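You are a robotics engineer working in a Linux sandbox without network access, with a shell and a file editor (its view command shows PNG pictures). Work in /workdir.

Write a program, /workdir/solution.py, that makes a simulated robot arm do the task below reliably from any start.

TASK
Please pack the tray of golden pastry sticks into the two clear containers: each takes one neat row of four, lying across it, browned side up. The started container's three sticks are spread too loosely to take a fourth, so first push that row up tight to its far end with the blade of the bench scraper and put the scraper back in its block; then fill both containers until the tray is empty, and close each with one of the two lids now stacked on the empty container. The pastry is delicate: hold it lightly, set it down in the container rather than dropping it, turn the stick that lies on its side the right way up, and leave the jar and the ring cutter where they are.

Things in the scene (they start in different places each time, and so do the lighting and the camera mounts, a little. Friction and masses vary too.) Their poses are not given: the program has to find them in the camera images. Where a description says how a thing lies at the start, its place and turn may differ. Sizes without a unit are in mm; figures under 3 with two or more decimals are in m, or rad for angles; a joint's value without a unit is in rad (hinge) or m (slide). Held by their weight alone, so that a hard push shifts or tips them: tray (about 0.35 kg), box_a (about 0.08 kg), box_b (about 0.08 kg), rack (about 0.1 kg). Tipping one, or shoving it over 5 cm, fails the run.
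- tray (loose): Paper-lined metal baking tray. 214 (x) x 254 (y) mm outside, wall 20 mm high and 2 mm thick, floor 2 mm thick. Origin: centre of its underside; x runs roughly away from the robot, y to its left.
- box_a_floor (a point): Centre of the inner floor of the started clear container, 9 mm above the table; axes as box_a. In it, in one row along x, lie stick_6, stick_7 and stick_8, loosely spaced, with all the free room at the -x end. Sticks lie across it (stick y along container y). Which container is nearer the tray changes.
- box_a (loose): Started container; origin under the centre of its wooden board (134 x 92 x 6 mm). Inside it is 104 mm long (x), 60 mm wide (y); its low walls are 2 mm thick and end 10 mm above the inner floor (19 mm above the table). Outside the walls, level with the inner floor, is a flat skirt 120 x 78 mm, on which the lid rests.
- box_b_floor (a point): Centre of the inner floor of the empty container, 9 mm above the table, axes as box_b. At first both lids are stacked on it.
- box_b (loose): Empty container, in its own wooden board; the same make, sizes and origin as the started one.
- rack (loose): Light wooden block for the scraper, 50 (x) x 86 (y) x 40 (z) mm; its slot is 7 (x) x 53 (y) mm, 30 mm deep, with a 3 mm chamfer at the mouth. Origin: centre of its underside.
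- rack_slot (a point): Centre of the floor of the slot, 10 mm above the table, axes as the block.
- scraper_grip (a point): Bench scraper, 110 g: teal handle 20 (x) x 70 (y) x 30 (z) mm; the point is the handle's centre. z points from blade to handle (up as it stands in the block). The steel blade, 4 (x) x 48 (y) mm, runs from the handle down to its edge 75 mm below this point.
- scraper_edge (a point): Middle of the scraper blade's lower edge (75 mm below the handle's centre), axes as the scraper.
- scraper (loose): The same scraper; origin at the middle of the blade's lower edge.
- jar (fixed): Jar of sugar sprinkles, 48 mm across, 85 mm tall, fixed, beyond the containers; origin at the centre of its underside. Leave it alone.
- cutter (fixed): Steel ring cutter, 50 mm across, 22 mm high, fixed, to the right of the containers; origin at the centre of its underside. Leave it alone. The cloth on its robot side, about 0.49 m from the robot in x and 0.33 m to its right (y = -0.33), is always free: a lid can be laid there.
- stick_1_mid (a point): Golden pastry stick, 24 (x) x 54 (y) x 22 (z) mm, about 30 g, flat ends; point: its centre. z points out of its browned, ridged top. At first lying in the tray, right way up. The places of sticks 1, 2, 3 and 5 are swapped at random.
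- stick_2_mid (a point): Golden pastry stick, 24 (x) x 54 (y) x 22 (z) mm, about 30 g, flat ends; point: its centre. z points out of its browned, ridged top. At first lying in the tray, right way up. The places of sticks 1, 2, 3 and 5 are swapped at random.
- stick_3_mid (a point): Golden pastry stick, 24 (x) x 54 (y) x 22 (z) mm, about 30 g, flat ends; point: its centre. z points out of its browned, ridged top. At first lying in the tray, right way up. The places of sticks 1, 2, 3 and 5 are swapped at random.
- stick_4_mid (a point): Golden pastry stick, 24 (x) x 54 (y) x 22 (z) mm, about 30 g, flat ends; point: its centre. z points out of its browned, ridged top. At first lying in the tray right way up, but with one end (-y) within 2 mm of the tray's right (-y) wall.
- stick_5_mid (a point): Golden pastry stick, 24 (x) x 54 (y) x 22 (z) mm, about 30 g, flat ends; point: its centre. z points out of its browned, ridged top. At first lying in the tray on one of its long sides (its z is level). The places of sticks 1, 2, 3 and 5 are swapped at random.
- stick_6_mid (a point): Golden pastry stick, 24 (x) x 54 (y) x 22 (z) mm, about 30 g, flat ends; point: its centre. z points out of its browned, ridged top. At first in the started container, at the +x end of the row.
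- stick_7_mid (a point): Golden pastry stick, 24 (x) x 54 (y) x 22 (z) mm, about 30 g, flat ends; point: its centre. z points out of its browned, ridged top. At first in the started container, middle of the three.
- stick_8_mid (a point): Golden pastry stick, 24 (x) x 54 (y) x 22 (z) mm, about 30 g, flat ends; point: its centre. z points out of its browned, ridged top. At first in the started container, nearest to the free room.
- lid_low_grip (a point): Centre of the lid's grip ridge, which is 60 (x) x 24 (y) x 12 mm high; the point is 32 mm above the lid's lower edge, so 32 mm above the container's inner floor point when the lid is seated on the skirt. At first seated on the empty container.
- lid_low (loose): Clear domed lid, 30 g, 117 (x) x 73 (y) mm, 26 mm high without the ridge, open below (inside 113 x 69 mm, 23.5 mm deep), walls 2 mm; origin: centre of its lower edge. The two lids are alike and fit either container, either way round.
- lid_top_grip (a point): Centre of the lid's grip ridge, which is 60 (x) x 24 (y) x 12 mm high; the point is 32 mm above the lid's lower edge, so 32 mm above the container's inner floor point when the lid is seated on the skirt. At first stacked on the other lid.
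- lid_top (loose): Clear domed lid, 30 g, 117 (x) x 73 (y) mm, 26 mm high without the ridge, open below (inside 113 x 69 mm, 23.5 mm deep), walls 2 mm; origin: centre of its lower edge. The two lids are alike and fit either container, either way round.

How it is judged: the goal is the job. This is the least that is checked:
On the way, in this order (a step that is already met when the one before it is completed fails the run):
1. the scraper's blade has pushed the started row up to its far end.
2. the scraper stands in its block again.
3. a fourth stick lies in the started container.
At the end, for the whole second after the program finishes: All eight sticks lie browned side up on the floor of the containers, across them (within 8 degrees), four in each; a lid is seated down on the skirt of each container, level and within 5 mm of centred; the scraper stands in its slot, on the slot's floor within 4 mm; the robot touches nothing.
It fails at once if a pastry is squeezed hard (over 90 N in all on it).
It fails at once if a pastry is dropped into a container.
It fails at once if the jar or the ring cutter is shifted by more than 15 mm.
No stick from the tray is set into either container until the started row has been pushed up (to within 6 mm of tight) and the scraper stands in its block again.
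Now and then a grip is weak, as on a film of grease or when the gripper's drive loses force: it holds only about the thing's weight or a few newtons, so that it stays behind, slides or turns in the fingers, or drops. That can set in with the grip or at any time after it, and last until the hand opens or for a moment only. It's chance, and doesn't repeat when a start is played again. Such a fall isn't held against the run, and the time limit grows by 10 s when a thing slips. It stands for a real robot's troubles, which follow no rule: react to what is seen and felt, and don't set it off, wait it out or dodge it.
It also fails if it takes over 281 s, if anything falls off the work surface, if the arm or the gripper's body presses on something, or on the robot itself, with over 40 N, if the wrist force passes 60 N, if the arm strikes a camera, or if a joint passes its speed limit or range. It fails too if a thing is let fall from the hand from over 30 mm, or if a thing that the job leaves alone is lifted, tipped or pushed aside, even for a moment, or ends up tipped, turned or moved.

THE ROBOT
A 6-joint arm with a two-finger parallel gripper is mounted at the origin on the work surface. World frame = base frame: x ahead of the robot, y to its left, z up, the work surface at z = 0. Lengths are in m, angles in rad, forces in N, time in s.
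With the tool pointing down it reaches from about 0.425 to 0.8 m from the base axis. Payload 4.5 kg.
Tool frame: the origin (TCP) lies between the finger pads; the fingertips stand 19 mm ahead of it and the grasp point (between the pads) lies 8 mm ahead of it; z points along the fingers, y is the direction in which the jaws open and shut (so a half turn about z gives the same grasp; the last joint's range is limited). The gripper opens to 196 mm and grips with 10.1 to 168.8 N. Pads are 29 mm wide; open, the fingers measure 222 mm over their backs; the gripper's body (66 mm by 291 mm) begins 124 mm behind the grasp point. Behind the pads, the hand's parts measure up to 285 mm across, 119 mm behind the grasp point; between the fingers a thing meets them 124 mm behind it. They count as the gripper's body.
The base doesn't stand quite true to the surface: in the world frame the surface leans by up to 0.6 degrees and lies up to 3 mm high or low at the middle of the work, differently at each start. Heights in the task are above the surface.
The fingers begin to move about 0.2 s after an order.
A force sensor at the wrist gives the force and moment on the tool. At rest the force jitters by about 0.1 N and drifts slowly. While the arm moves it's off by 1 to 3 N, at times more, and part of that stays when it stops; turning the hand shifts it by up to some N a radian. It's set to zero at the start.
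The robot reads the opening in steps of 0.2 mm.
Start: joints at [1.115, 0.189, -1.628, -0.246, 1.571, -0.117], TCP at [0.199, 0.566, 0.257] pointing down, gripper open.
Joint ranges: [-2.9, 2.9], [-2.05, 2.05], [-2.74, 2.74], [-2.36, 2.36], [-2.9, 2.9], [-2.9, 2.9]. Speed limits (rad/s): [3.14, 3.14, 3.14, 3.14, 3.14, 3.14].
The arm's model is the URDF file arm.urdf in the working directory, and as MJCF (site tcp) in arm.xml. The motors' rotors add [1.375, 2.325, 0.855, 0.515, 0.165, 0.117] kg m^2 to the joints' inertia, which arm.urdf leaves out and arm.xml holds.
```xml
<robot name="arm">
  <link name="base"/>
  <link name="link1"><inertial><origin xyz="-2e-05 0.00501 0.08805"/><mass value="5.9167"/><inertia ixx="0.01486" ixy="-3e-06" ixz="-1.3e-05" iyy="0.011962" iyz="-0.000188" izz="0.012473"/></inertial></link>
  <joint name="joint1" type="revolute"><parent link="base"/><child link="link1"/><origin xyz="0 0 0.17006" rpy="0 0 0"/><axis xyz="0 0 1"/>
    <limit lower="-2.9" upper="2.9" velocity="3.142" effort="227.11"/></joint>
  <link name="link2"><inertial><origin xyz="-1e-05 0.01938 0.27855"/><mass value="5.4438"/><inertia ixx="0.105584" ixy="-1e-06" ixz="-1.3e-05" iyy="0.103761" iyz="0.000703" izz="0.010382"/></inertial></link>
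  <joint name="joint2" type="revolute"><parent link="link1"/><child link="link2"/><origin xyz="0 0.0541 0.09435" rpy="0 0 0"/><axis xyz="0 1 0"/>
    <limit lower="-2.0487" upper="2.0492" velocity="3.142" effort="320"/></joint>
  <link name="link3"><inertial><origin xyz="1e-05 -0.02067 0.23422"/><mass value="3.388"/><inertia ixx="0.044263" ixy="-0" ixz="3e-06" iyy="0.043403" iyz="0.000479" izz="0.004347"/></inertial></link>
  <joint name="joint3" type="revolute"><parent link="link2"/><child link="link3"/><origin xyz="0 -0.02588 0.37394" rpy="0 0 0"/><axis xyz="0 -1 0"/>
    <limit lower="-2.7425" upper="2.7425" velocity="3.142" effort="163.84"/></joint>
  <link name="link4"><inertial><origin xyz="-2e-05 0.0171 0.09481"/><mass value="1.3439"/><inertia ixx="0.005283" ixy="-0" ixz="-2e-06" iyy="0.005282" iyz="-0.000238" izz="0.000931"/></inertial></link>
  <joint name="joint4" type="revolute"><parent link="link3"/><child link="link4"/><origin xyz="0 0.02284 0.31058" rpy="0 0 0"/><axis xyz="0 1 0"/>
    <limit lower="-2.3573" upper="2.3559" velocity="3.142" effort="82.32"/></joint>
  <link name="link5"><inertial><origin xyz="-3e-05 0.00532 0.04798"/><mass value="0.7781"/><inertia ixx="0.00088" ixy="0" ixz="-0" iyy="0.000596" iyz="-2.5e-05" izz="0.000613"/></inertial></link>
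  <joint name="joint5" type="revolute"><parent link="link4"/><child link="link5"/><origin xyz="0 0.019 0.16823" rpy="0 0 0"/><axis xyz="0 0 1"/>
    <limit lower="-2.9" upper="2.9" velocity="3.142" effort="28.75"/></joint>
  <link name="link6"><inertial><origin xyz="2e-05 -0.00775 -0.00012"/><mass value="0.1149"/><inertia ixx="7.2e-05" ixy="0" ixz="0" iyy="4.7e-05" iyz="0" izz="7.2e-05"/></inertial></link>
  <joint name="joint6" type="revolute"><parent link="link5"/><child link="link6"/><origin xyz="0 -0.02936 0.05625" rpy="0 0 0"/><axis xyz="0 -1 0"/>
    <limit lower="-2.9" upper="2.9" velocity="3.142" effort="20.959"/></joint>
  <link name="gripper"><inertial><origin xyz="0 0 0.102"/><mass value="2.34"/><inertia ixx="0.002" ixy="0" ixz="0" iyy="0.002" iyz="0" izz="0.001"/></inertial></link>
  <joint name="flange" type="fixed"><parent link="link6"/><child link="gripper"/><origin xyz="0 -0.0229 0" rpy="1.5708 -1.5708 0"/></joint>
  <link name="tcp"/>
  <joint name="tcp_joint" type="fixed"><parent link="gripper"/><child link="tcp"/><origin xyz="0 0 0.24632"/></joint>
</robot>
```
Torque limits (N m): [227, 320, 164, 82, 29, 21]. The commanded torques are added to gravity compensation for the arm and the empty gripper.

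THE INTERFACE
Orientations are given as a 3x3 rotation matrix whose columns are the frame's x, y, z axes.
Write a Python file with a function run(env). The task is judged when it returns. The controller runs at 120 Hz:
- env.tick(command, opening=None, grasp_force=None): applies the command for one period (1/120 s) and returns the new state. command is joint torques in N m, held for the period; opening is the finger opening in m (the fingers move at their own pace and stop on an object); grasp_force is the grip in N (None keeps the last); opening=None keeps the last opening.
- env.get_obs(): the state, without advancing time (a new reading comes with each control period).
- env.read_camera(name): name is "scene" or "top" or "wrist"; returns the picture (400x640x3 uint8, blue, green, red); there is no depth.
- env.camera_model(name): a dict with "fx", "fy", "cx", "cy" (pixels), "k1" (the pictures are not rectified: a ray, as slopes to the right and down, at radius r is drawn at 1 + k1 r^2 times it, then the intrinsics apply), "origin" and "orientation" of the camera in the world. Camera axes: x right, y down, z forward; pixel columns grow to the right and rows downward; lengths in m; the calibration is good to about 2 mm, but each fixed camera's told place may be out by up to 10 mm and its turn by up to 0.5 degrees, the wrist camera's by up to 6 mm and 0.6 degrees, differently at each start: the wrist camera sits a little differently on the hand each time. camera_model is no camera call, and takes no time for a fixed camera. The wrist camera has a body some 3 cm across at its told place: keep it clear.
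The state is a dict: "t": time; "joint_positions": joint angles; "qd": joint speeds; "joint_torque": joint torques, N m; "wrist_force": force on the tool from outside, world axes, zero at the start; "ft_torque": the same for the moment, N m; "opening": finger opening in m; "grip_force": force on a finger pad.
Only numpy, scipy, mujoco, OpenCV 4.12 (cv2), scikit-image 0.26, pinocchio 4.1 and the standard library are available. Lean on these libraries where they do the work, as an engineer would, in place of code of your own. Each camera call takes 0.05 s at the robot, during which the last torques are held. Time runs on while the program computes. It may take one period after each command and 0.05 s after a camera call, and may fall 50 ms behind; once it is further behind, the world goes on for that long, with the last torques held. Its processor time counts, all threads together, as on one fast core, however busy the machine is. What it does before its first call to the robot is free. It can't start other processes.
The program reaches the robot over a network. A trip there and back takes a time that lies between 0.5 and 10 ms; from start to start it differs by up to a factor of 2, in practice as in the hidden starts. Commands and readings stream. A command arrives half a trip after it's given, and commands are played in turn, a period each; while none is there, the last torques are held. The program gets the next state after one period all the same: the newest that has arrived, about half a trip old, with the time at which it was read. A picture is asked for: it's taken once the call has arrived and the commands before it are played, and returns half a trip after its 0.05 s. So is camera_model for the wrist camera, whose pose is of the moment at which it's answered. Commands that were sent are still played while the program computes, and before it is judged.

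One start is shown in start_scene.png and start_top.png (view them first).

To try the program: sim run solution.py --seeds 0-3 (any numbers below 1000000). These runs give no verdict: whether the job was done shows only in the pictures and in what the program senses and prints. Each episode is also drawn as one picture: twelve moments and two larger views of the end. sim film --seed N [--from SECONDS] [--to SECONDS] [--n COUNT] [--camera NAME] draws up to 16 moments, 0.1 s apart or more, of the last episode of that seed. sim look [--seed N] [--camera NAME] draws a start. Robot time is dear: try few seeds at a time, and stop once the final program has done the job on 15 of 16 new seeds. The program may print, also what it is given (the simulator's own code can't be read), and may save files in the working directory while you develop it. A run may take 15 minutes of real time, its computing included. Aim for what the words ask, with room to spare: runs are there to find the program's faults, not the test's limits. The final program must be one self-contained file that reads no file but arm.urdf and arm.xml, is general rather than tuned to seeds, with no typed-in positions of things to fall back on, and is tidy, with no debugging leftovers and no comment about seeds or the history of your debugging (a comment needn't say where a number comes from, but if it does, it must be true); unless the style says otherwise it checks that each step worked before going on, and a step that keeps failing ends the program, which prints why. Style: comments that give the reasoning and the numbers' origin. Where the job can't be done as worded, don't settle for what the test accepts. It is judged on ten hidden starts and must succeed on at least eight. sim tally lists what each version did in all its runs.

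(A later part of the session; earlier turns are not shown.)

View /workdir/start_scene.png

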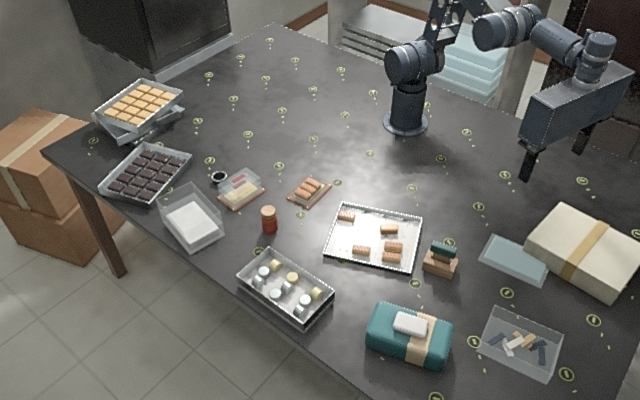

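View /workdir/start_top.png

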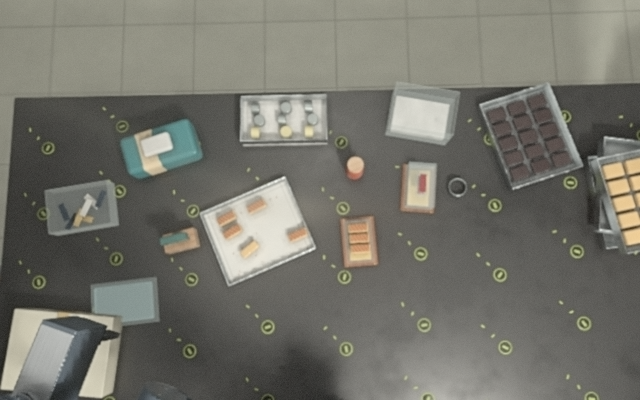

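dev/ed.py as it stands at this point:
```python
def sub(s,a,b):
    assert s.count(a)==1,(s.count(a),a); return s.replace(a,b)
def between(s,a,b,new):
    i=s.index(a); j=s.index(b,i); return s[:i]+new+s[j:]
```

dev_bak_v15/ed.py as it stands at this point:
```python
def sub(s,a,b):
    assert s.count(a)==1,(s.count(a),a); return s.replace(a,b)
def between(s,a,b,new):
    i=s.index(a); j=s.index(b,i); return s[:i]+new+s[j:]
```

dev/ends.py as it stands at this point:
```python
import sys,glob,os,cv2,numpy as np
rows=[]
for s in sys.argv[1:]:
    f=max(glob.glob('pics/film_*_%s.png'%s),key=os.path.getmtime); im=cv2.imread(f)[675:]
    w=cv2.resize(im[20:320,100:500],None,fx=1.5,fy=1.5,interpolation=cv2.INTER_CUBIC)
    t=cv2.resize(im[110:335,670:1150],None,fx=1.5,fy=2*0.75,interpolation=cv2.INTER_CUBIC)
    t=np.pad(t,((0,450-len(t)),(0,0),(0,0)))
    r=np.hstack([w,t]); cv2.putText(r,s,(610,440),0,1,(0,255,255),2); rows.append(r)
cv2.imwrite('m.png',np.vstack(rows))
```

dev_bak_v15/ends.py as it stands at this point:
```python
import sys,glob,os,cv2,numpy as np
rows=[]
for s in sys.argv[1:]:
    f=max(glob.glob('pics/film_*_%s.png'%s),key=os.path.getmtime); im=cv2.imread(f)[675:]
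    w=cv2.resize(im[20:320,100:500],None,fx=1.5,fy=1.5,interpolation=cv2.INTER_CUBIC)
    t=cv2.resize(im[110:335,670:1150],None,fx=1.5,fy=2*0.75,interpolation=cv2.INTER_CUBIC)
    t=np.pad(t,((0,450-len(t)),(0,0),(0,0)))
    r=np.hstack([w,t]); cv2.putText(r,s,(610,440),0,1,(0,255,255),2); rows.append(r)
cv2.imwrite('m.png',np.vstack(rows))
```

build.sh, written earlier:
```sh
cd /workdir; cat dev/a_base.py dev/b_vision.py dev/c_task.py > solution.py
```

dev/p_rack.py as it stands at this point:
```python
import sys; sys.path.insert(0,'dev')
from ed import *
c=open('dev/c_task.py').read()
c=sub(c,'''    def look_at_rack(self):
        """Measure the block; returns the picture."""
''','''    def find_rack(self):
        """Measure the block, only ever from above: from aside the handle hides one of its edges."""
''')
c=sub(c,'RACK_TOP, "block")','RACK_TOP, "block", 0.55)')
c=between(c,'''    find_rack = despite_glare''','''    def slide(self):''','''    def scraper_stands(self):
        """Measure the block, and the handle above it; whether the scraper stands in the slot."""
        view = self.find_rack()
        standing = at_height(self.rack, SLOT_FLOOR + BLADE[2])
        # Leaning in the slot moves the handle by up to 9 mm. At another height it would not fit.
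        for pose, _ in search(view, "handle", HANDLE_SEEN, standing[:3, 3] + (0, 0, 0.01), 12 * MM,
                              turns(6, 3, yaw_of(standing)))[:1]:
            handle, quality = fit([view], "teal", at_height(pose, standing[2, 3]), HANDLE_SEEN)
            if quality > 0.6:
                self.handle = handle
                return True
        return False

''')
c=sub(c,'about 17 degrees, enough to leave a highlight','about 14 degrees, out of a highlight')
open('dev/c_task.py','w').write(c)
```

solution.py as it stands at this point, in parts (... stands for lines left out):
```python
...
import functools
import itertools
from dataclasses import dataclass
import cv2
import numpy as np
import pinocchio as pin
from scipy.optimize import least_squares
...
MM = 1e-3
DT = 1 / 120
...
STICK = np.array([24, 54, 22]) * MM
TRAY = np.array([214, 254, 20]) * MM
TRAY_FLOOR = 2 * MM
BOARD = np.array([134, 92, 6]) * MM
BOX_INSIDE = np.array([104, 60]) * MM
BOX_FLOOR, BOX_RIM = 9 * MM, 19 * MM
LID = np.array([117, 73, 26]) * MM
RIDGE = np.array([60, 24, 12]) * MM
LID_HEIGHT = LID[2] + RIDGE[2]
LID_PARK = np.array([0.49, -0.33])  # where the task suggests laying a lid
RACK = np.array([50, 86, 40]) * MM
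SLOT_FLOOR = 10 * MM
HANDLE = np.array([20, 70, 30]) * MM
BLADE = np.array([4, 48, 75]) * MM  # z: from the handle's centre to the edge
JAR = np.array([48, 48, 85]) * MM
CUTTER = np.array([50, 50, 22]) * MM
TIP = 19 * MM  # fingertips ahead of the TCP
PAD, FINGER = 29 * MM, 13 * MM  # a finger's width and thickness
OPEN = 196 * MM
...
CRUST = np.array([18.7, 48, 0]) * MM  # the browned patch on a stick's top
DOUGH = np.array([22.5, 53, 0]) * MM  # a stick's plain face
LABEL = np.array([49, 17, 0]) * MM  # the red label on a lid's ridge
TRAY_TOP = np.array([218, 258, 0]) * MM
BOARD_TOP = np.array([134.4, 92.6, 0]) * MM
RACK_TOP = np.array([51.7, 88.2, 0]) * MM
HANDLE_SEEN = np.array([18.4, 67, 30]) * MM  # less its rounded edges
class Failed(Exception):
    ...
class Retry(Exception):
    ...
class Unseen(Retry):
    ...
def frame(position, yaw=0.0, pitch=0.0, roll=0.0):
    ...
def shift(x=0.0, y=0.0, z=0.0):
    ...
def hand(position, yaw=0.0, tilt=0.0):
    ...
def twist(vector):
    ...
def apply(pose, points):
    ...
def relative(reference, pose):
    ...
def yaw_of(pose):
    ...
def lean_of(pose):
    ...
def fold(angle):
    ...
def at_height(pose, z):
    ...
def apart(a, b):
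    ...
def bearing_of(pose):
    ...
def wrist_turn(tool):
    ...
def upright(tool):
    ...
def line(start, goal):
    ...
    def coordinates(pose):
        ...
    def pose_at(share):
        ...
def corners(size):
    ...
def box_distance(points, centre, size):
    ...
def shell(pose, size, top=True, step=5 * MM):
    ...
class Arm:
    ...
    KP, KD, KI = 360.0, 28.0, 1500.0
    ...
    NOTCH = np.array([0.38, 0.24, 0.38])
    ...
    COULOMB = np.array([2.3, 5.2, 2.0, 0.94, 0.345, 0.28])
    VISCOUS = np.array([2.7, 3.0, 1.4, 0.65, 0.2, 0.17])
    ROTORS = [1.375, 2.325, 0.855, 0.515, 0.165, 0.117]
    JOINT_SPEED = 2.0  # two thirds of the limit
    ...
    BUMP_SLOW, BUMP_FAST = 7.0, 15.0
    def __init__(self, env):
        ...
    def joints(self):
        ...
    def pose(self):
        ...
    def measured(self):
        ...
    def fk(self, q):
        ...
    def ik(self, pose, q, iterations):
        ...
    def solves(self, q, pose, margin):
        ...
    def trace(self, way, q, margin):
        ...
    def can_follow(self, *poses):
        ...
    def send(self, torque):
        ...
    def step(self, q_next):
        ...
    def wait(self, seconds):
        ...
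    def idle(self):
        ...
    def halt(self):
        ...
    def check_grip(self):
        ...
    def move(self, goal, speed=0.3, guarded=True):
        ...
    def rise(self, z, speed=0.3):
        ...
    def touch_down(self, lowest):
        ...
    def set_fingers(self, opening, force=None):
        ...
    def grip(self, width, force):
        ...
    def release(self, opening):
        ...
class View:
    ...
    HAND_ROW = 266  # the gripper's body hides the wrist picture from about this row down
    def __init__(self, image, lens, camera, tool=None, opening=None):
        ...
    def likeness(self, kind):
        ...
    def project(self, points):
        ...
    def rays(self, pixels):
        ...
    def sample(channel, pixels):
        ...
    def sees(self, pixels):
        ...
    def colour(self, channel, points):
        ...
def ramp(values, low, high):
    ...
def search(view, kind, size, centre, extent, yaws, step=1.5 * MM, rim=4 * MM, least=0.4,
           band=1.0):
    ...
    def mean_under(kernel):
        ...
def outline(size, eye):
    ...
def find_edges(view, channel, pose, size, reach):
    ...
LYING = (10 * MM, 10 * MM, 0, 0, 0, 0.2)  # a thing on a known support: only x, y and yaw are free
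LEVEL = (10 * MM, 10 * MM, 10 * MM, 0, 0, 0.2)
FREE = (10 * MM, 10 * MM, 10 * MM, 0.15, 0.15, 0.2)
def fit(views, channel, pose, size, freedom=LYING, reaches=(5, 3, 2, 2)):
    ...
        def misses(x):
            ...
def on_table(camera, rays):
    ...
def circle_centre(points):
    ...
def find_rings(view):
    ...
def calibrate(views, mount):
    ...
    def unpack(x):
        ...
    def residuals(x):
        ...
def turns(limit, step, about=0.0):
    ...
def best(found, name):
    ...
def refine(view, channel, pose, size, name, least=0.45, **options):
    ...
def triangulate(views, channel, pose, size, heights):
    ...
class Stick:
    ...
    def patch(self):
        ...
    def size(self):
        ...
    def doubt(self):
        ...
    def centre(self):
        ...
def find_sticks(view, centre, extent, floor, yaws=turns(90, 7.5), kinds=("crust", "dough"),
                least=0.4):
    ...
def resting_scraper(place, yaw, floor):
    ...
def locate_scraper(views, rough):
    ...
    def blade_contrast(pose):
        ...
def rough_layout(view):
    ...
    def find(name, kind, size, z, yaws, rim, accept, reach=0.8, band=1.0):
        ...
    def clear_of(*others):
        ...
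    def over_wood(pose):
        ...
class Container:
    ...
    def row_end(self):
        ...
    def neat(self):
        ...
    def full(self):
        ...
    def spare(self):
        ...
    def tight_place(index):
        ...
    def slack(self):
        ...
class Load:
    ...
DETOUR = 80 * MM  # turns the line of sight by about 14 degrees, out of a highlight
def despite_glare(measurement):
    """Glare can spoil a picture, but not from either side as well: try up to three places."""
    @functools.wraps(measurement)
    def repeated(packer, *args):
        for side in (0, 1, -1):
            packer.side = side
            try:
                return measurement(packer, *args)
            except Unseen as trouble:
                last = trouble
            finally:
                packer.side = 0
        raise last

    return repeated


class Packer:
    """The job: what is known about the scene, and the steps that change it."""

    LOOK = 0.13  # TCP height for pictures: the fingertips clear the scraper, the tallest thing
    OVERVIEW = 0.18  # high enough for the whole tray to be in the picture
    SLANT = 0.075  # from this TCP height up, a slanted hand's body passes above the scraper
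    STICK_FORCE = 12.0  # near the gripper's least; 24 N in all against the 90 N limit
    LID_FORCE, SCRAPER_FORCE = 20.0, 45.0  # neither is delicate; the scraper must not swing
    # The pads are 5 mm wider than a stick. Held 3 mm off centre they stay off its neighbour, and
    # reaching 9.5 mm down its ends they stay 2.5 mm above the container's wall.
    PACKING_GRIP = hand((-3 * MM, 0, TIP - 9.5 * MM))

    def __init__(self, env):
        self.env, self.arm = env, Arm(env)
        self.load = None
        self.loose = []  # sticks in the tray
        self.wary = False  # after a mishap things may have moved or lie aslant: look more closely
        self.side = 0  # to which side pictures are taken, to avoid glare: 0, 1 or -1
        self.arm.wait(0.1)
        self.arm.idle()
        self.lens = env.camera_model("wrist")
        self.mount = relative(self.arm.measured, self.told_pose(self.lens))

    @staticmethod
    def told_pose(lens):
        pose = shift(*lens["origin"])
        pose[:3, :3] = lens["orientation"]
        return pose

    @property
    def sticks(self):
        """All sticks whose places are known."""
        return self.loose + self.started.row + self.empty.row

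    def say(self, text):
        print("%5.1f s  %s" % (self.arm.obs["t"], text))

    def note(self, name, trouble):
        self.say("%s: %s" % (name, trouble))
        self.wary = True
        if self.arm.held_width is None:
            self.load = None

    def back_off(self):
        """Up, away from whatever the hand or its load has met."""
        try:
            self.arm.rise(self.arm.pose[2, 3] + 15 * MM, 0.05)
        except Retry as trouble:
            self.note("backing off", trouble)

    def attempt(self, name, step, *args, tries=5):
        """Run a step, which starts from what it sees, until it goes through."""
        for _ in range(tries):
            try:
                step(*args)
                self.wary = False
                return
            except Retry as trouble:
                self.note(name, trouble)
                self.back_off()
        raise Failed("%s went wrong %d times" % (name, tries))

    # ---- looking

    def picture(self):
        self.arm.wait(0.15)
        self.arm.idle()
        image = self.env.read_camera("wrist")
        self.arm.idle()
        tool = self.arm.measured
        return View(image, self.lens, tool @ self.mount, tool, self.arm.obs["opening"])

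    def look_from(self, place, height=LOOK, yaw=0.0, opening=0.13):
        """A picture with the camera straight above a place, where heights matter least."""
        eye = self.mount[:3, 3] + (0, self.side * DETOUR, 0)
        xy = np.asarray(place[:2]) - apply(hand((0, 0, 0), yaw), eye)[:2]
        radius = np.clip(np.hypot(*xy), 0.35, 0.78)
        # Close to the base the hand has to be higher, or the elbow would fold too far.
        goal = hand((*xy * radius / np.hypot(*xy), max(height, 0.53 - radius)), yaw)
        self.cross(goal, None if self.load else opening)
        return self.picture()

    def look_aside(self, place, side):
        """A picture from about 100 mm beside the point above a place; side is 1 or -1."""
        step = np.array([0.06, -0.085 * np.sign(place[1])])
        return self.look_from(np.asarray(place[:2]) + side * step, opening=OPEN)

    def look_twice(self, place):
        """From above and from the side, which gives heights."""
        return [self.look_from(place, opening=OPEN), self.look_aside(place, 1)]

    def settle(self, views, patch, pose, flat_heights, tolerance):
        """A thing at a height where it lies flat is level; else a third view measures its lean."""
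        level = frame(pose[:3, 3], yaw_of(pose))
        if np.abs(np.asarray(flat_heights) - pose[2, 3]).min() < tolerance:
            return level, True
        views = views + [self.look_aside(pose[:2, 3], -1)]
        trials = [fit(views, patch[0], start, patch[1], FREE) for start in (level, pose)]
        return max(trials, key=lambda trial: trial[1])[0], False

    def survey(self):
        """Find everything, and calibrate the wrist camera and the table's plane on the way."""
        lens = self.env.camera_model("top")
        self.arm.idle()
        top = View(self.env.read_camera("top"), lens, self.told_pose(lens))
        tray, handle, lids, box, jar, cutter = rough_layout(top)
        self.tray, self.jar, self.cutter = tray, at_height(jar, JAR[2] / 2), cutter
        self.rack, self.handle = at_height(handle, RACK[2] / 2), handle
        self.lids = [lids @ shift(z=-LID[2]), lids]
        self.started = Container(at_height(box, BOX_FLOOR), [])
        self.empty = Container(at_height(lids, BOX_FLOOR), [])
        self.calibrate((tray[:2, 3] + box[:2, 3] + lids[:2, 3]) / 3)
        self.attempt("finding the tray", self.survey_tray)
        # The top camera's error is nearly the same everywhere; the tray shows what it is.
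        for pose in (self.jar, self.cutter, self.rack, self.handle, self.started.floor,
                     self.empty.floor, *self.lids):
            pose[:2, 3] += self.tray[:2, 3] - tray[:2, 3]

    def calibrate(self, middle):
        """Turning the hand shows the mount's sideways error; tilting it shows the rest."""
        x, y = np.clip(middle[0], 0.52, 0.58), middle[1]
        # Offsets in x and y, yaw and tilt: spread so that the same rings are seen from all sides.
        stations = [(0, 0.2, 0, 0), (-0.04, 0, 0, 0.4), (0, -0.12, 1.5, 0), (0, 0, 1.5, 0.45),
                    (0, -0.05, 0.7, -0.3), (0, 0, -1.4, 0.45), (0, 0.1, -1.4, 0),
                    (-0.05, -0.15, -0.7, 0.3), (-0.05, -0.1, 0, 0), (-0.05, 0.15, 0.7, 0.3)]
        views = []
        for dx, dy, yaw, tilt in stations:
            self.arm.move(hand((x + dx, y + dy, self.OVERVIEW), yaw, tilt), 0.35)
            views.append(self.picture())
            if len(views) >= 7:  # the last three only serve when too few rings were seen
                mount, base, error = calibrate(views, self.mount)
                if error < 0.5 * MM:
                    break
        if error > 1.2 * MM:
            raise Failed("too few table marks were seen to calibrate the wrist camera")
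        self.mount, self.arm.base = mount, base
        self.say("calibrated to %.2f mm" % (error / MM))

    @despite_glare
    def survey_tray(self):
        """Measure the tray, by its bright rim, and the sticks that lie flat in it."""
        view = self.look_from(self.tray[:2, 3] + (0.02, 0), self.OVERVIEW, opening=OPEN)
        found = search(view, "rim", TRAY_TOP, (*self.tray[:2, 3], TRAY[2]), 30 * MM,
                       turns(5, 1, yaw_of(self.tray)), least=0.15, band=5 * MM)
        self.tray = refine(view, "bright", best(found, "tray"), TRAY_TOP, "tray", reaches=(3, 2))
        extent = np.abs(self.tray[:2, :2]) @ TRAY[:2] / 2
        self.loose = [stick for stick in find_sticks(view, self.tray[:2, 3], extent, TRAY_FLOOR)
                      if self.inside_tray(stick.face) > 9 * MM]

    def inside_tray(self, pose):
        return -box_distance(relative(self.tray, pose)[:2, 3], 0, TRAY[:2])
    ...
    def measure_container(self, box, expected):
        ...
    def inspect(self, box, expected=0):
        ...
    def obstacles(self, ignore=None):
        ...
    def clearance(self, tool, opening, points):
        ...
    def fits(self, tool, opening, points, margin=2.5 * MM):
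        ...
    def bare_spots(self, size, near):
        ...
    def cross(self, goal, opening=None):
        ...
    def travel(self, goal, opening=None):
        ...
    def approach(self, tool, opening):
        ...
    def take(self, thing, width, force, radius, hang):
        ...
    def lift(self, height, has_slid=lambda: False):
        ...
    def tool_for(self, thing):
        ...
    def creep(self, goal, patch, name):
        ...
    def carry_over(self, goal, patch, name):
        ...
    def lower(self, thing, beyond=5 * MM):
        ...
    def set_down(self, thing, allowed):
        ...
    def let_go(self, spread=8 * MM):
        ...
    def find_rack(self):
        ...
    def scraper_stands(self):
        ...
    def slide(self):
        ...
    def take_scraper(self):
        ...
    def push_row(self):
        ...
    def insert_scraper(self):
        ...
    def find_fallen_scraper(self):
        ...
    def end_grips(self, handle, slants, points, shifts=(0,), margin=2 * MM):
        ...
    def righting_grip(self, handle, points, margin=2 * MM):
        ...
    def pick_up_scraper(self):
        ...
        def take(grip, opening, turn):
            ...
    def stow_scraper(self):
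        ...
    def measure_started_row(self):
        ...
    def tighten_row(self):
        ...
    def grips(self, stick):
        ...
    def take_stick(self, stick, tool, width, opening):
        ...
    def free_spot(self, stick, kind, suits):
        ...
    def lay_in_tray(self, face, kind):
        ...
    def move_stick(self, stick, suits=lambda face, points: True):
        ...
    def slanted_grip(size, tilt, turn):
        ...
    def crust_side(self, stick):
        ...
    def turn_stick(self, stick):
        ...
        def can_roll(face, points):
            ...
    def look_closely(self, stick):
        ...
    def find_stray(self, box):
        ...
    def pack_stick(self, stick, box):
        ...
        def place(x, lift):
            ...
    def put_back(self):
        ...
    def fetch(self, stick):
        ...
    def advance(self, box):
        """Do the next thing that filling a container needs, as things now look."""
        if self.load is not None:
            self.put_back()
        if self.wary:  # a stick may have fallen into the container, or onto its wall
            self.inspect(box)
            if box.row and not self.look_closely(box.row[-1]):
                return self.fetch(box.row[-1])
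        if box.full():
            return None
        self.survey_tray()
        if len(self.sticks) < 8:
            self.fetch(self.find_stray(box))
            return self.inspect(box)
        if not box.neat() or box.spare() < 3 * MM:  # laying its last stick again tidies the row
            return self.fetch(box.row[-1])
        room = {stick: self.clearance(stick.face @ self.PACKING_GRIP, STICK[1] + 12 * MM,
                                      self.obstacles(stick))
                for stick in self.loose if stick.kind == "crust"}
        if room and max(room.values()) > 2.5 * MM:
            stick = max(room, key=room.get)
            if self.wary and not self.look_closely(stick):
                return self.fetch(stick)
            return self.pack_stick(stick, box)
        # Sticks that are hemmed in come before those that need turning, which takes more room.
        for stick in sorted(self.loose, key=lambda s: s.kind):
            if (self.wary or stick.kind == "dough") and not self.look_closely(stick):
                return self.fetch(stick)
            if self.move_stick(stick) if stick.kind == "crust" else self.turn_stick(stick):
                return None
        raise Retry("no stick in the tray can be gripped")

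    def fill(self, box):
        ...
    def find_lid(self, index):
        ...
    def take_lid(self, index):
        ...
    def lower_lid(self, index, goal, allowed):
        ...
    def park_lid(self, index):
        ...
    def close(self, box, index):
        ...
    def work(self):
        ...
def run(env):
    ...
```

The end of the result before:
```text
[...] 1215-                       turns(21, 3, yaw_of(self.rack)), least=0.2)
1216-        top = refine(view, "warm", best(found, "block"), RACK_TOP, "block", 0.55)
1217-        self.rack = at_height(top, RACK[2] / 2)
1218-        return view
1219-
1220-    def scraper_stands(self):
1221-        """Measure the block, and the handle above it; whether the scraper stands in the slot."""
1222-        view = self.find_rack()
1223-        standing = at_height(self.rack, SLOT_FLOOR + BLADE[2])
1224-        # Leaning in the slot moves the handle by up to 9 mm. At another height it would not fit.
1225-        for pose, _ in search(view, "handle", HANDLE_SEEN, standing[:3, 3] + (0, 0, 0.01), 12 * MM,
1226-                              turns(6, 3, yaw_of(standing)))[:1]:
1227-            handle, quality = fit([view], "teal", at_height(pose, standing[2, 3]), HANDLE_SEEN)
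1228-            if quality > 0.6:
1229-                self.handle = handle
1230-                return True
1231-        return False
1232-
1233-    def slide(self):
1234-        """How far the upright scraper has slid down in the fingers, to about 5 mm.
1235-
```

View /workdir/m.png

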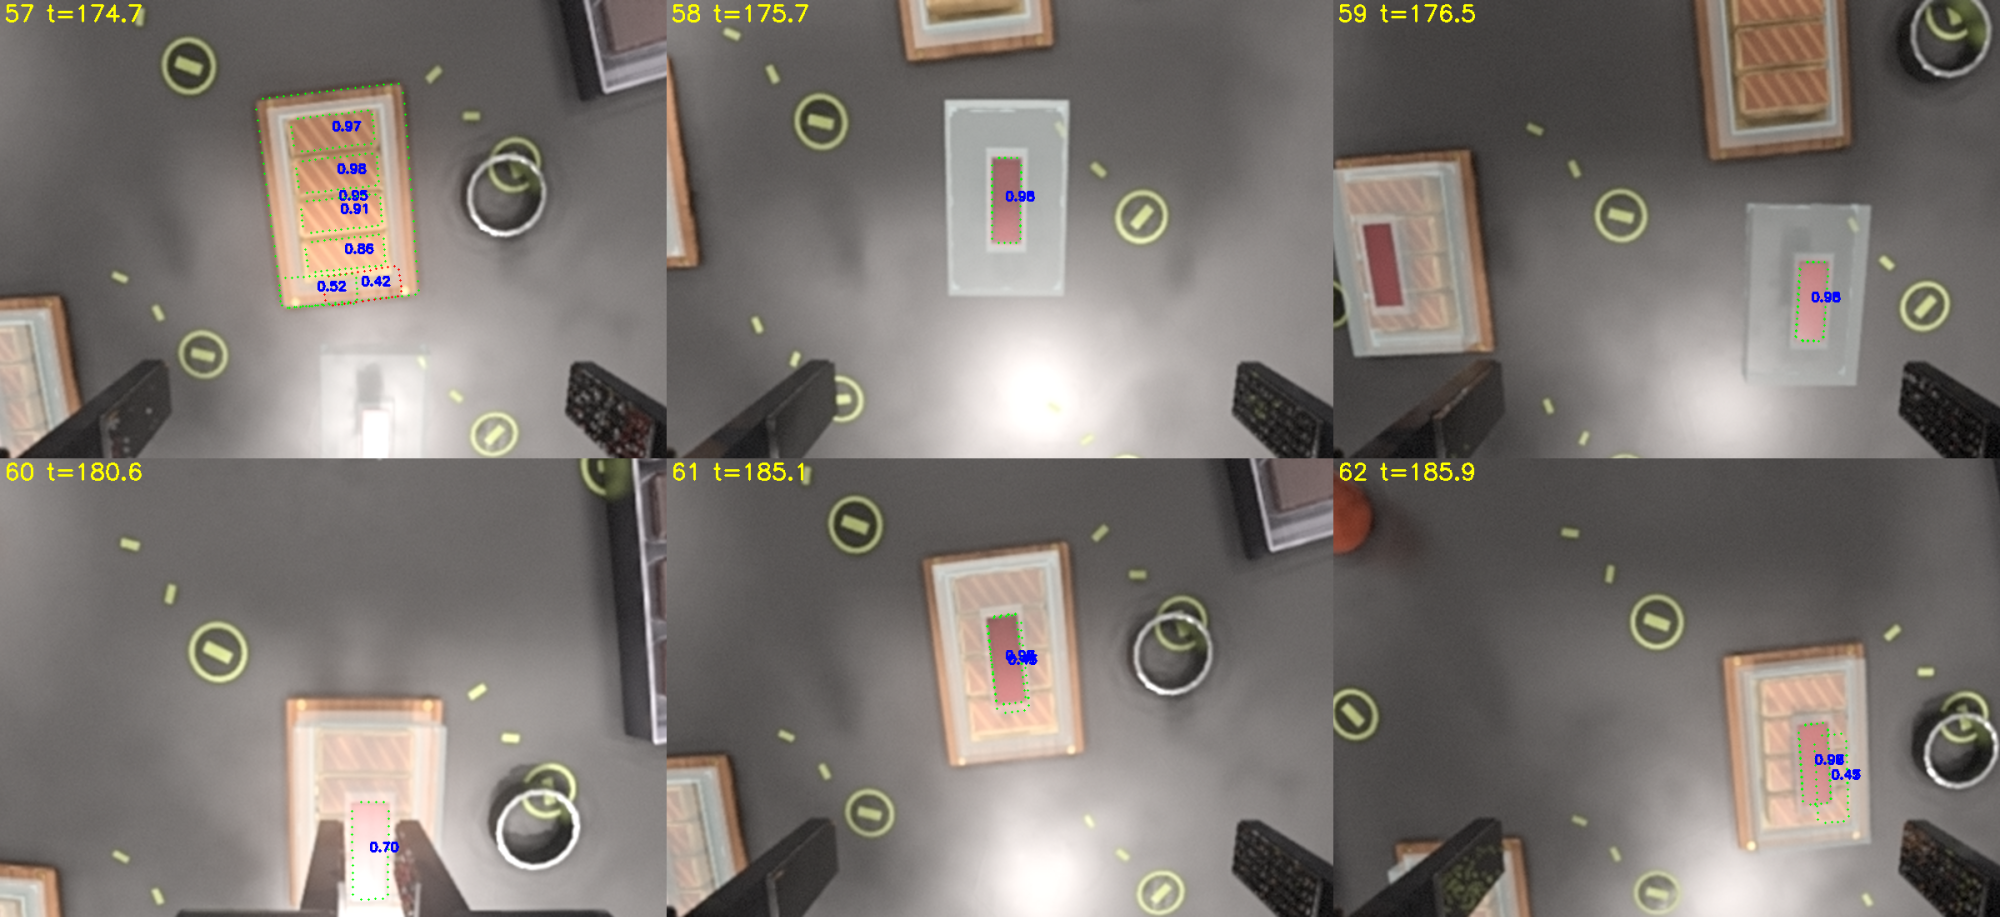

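```bash
cd /workdir && cat > dev/p_tray.py <<'E'
import sys; sys.path.insert(0,'dev')
from ed import *
c=open('dev/c_task.py').read()
c=sub(c,'    def survey_tray(self):','    def survey_tray(self, expected=0):')
c=sub(c,'''                      if self.inside_tray(stick.face) > 9 * MM]
''','''                      if self.inside_tray(stick.face) > 9 * MM]
        if len(self.loose) < expected:
            raise Unseen("a stick is missing from the tray")
''')
c=sub(c,'''        self.survey_tray()
        if len(self.sticks) < 8:
''','''        try:
            self.survey_tray(8 - len(self.started.row) - len(self.empty.row))
        except Unseen:
            self.survey_tray()
        if len(self.sticks) < 8:
''')
open('dev/c_task.py','w').write(c)
E
python3 dev/p_tray.py && sh dev/build.sh && md5sum solution.py && sim run solution.py --seeds 400-403; sim tally | grep stands; python3 dev/ends.py 400 401 402 403
```

View /workdir/m.png

```text
aa900fc4fc7da697c72e2c24dfaeccb1  solution.py
seed 400: ran (162.71 s, 3.56 s of it while the program computed)
  peaks (forces smoothed over 0.04 s; joint_speed as a share of its limit): {'wrist_N': 6.69, 'joint_speed': 0.64}
  printed:
     11.6 s  calibrated to 0.21 mm
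     38.8 s  the row is 0.0 mm from tight, the scraper stands in its block
     49.8 s  a stick is packed: 4 in the row, 1.3 mm from tight
     60.8 s  a lid is seated, 0.3 mm off centre
     82.5 s  a stick is packed: 1 in the row, 1.0 mm from tight
     95.2 s  a stick is packed: 2 in the row, 1.3 mm from tight
    103.7 s  a stick is moved to a free spot in the tray
    115.0 s  a stick is packed: 3 in the row, 1.4 mm from tight
    125.2 s  a stick is moved to a free spot in the tray
    137.6 s  a stick is rolled a quarter turn
    150.1 s  a stick is packed: 4 in the row, 1.3 mm from tight
    161.2 s  a lid is seated, 0.3 mm off centre
    161.2 s  done
seed 401: ran (157.64 s, 3.43 s of it while the program computed)
  peaks (forces smoothed over 0.04 s; joint_speed as a share of its limit): {'wrist_N': 6.5, 'joint_speed': 0.64}
  printed:
     11.6 s  calibrated to 0.27 mm
     37.5 s  the row is 0.0 mm from tight, the scraper stands in its block
     48.1 s  a stick is packed: 4 in the row, 0.9 mm from tight
     59.8 s  a lid is seated, 0.5 mm off centre
     80.4 s  a stick is packed: 1 in the row, 1.0 mm from tight
     91.2 s  a stick is packed: 2 in the row, 1.2 mm from tight
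     99.5 s  a stick is moved to a free spot in the tray
    110.1 s  a stick is packed: 3 in the row, 0.9 mm from tight
    119.4 s  a stick is moved to a free spot in the tray
    132.8 s  a stick is rolled a quarter turn
    144.7 s  a stick is packed: 4 in the row, 0.9 mm from tight
    156.1 s  a lid is seated, 0.6 mm off centre
    156.1 s  done
seed 402: ran (168.52 s, 3.14 s of it while the program computed)
  peaks (forces smoothed over 0.04 s; joint_speed as a share of its limit): {'wrist_N': 6.68, 'joint_speed': 0.64}
  printed:
     11.5 s  calibrated to 0.24 mm
     41.2 s  the row is -0.0 mm from tight, the scraper stands in its block
     54.2 s  a stick is packed: 4 in the row, 0.9 mm from tight
     65.8 s  a lid is seated, 0.1 mm off centre
     87.9 s  a stick is packed: 1 in the row, 0.8 mm from tight
     98.9 s  a stick is packed: 2 in the row, 1.1 mm from tight
    107.9 s  a stick is moved to a free spot in the tray
    119.3 s  a stick is packed: 3 in the row, 1.1 mm from tight
    129.2 s  a stick is moved to a free spot in the tray
    142.3 s  a stick is rolled a quarter turn
    154.3 s  a stick is packed: 4 in the row, 0.9 mm from tight
    167.0 s  a lid is seated, 0.2 mm off centre
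    167.0 s  done
seed 403: ran (170.46 s, 3.33 s of it while the program computed)
  peaks (forces smoothed over 0.04 s; joint_speed as a share of its limit): {'wrist_N': 6.67, 'joint_speed': 0.64}
  printed:
     11.5 s  calibrated to 0.29 mm
     38.2 s  the row is 0.1 mm from tight, the scraper stands in its block
     45.4 s  filling: the hand bumped into something
     64.5 s  a stick is packed: 4 in the row, 1.1 mm from tight
     75.8 s  a lid is seated, 0.4 mm off centre
     97.6 s  a stick is packed: 1 in the row, 1.4 mm from tight
    109.5 s  a stick is packed: 2 in the row, 1.6 mm from tight
    118.3 s  a stick is moved to a free spot in the tray
    129.9 s  a stick is packed: 3 in the row, 1.4 mm from tight
    144.8 s  a stick is rolled a quarter turn
    157.8 s  a stick is packed: 4 in the row, 1.6 mm from tight
    168.9 s  a lid is seated, 0.6 mm off centre
    168.9 s  done
seed 400 drawn, picture: /workdir/pics/film_52_400.png
seed 401 drawn, picture: /workdir/pics/film_52_401.png
seed 402 drawn, picture: /workdir/pics/film_52_402.png
seed 403 drawn, picture: /workdir/pics/film_52_403.png
4 run
version 17, solution.py as it stands: 4 runs, on seeds 400-403; peak wrist force 7 N, highest fall 0 mm, largest shift of a thing to be left alone 0 mm
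```

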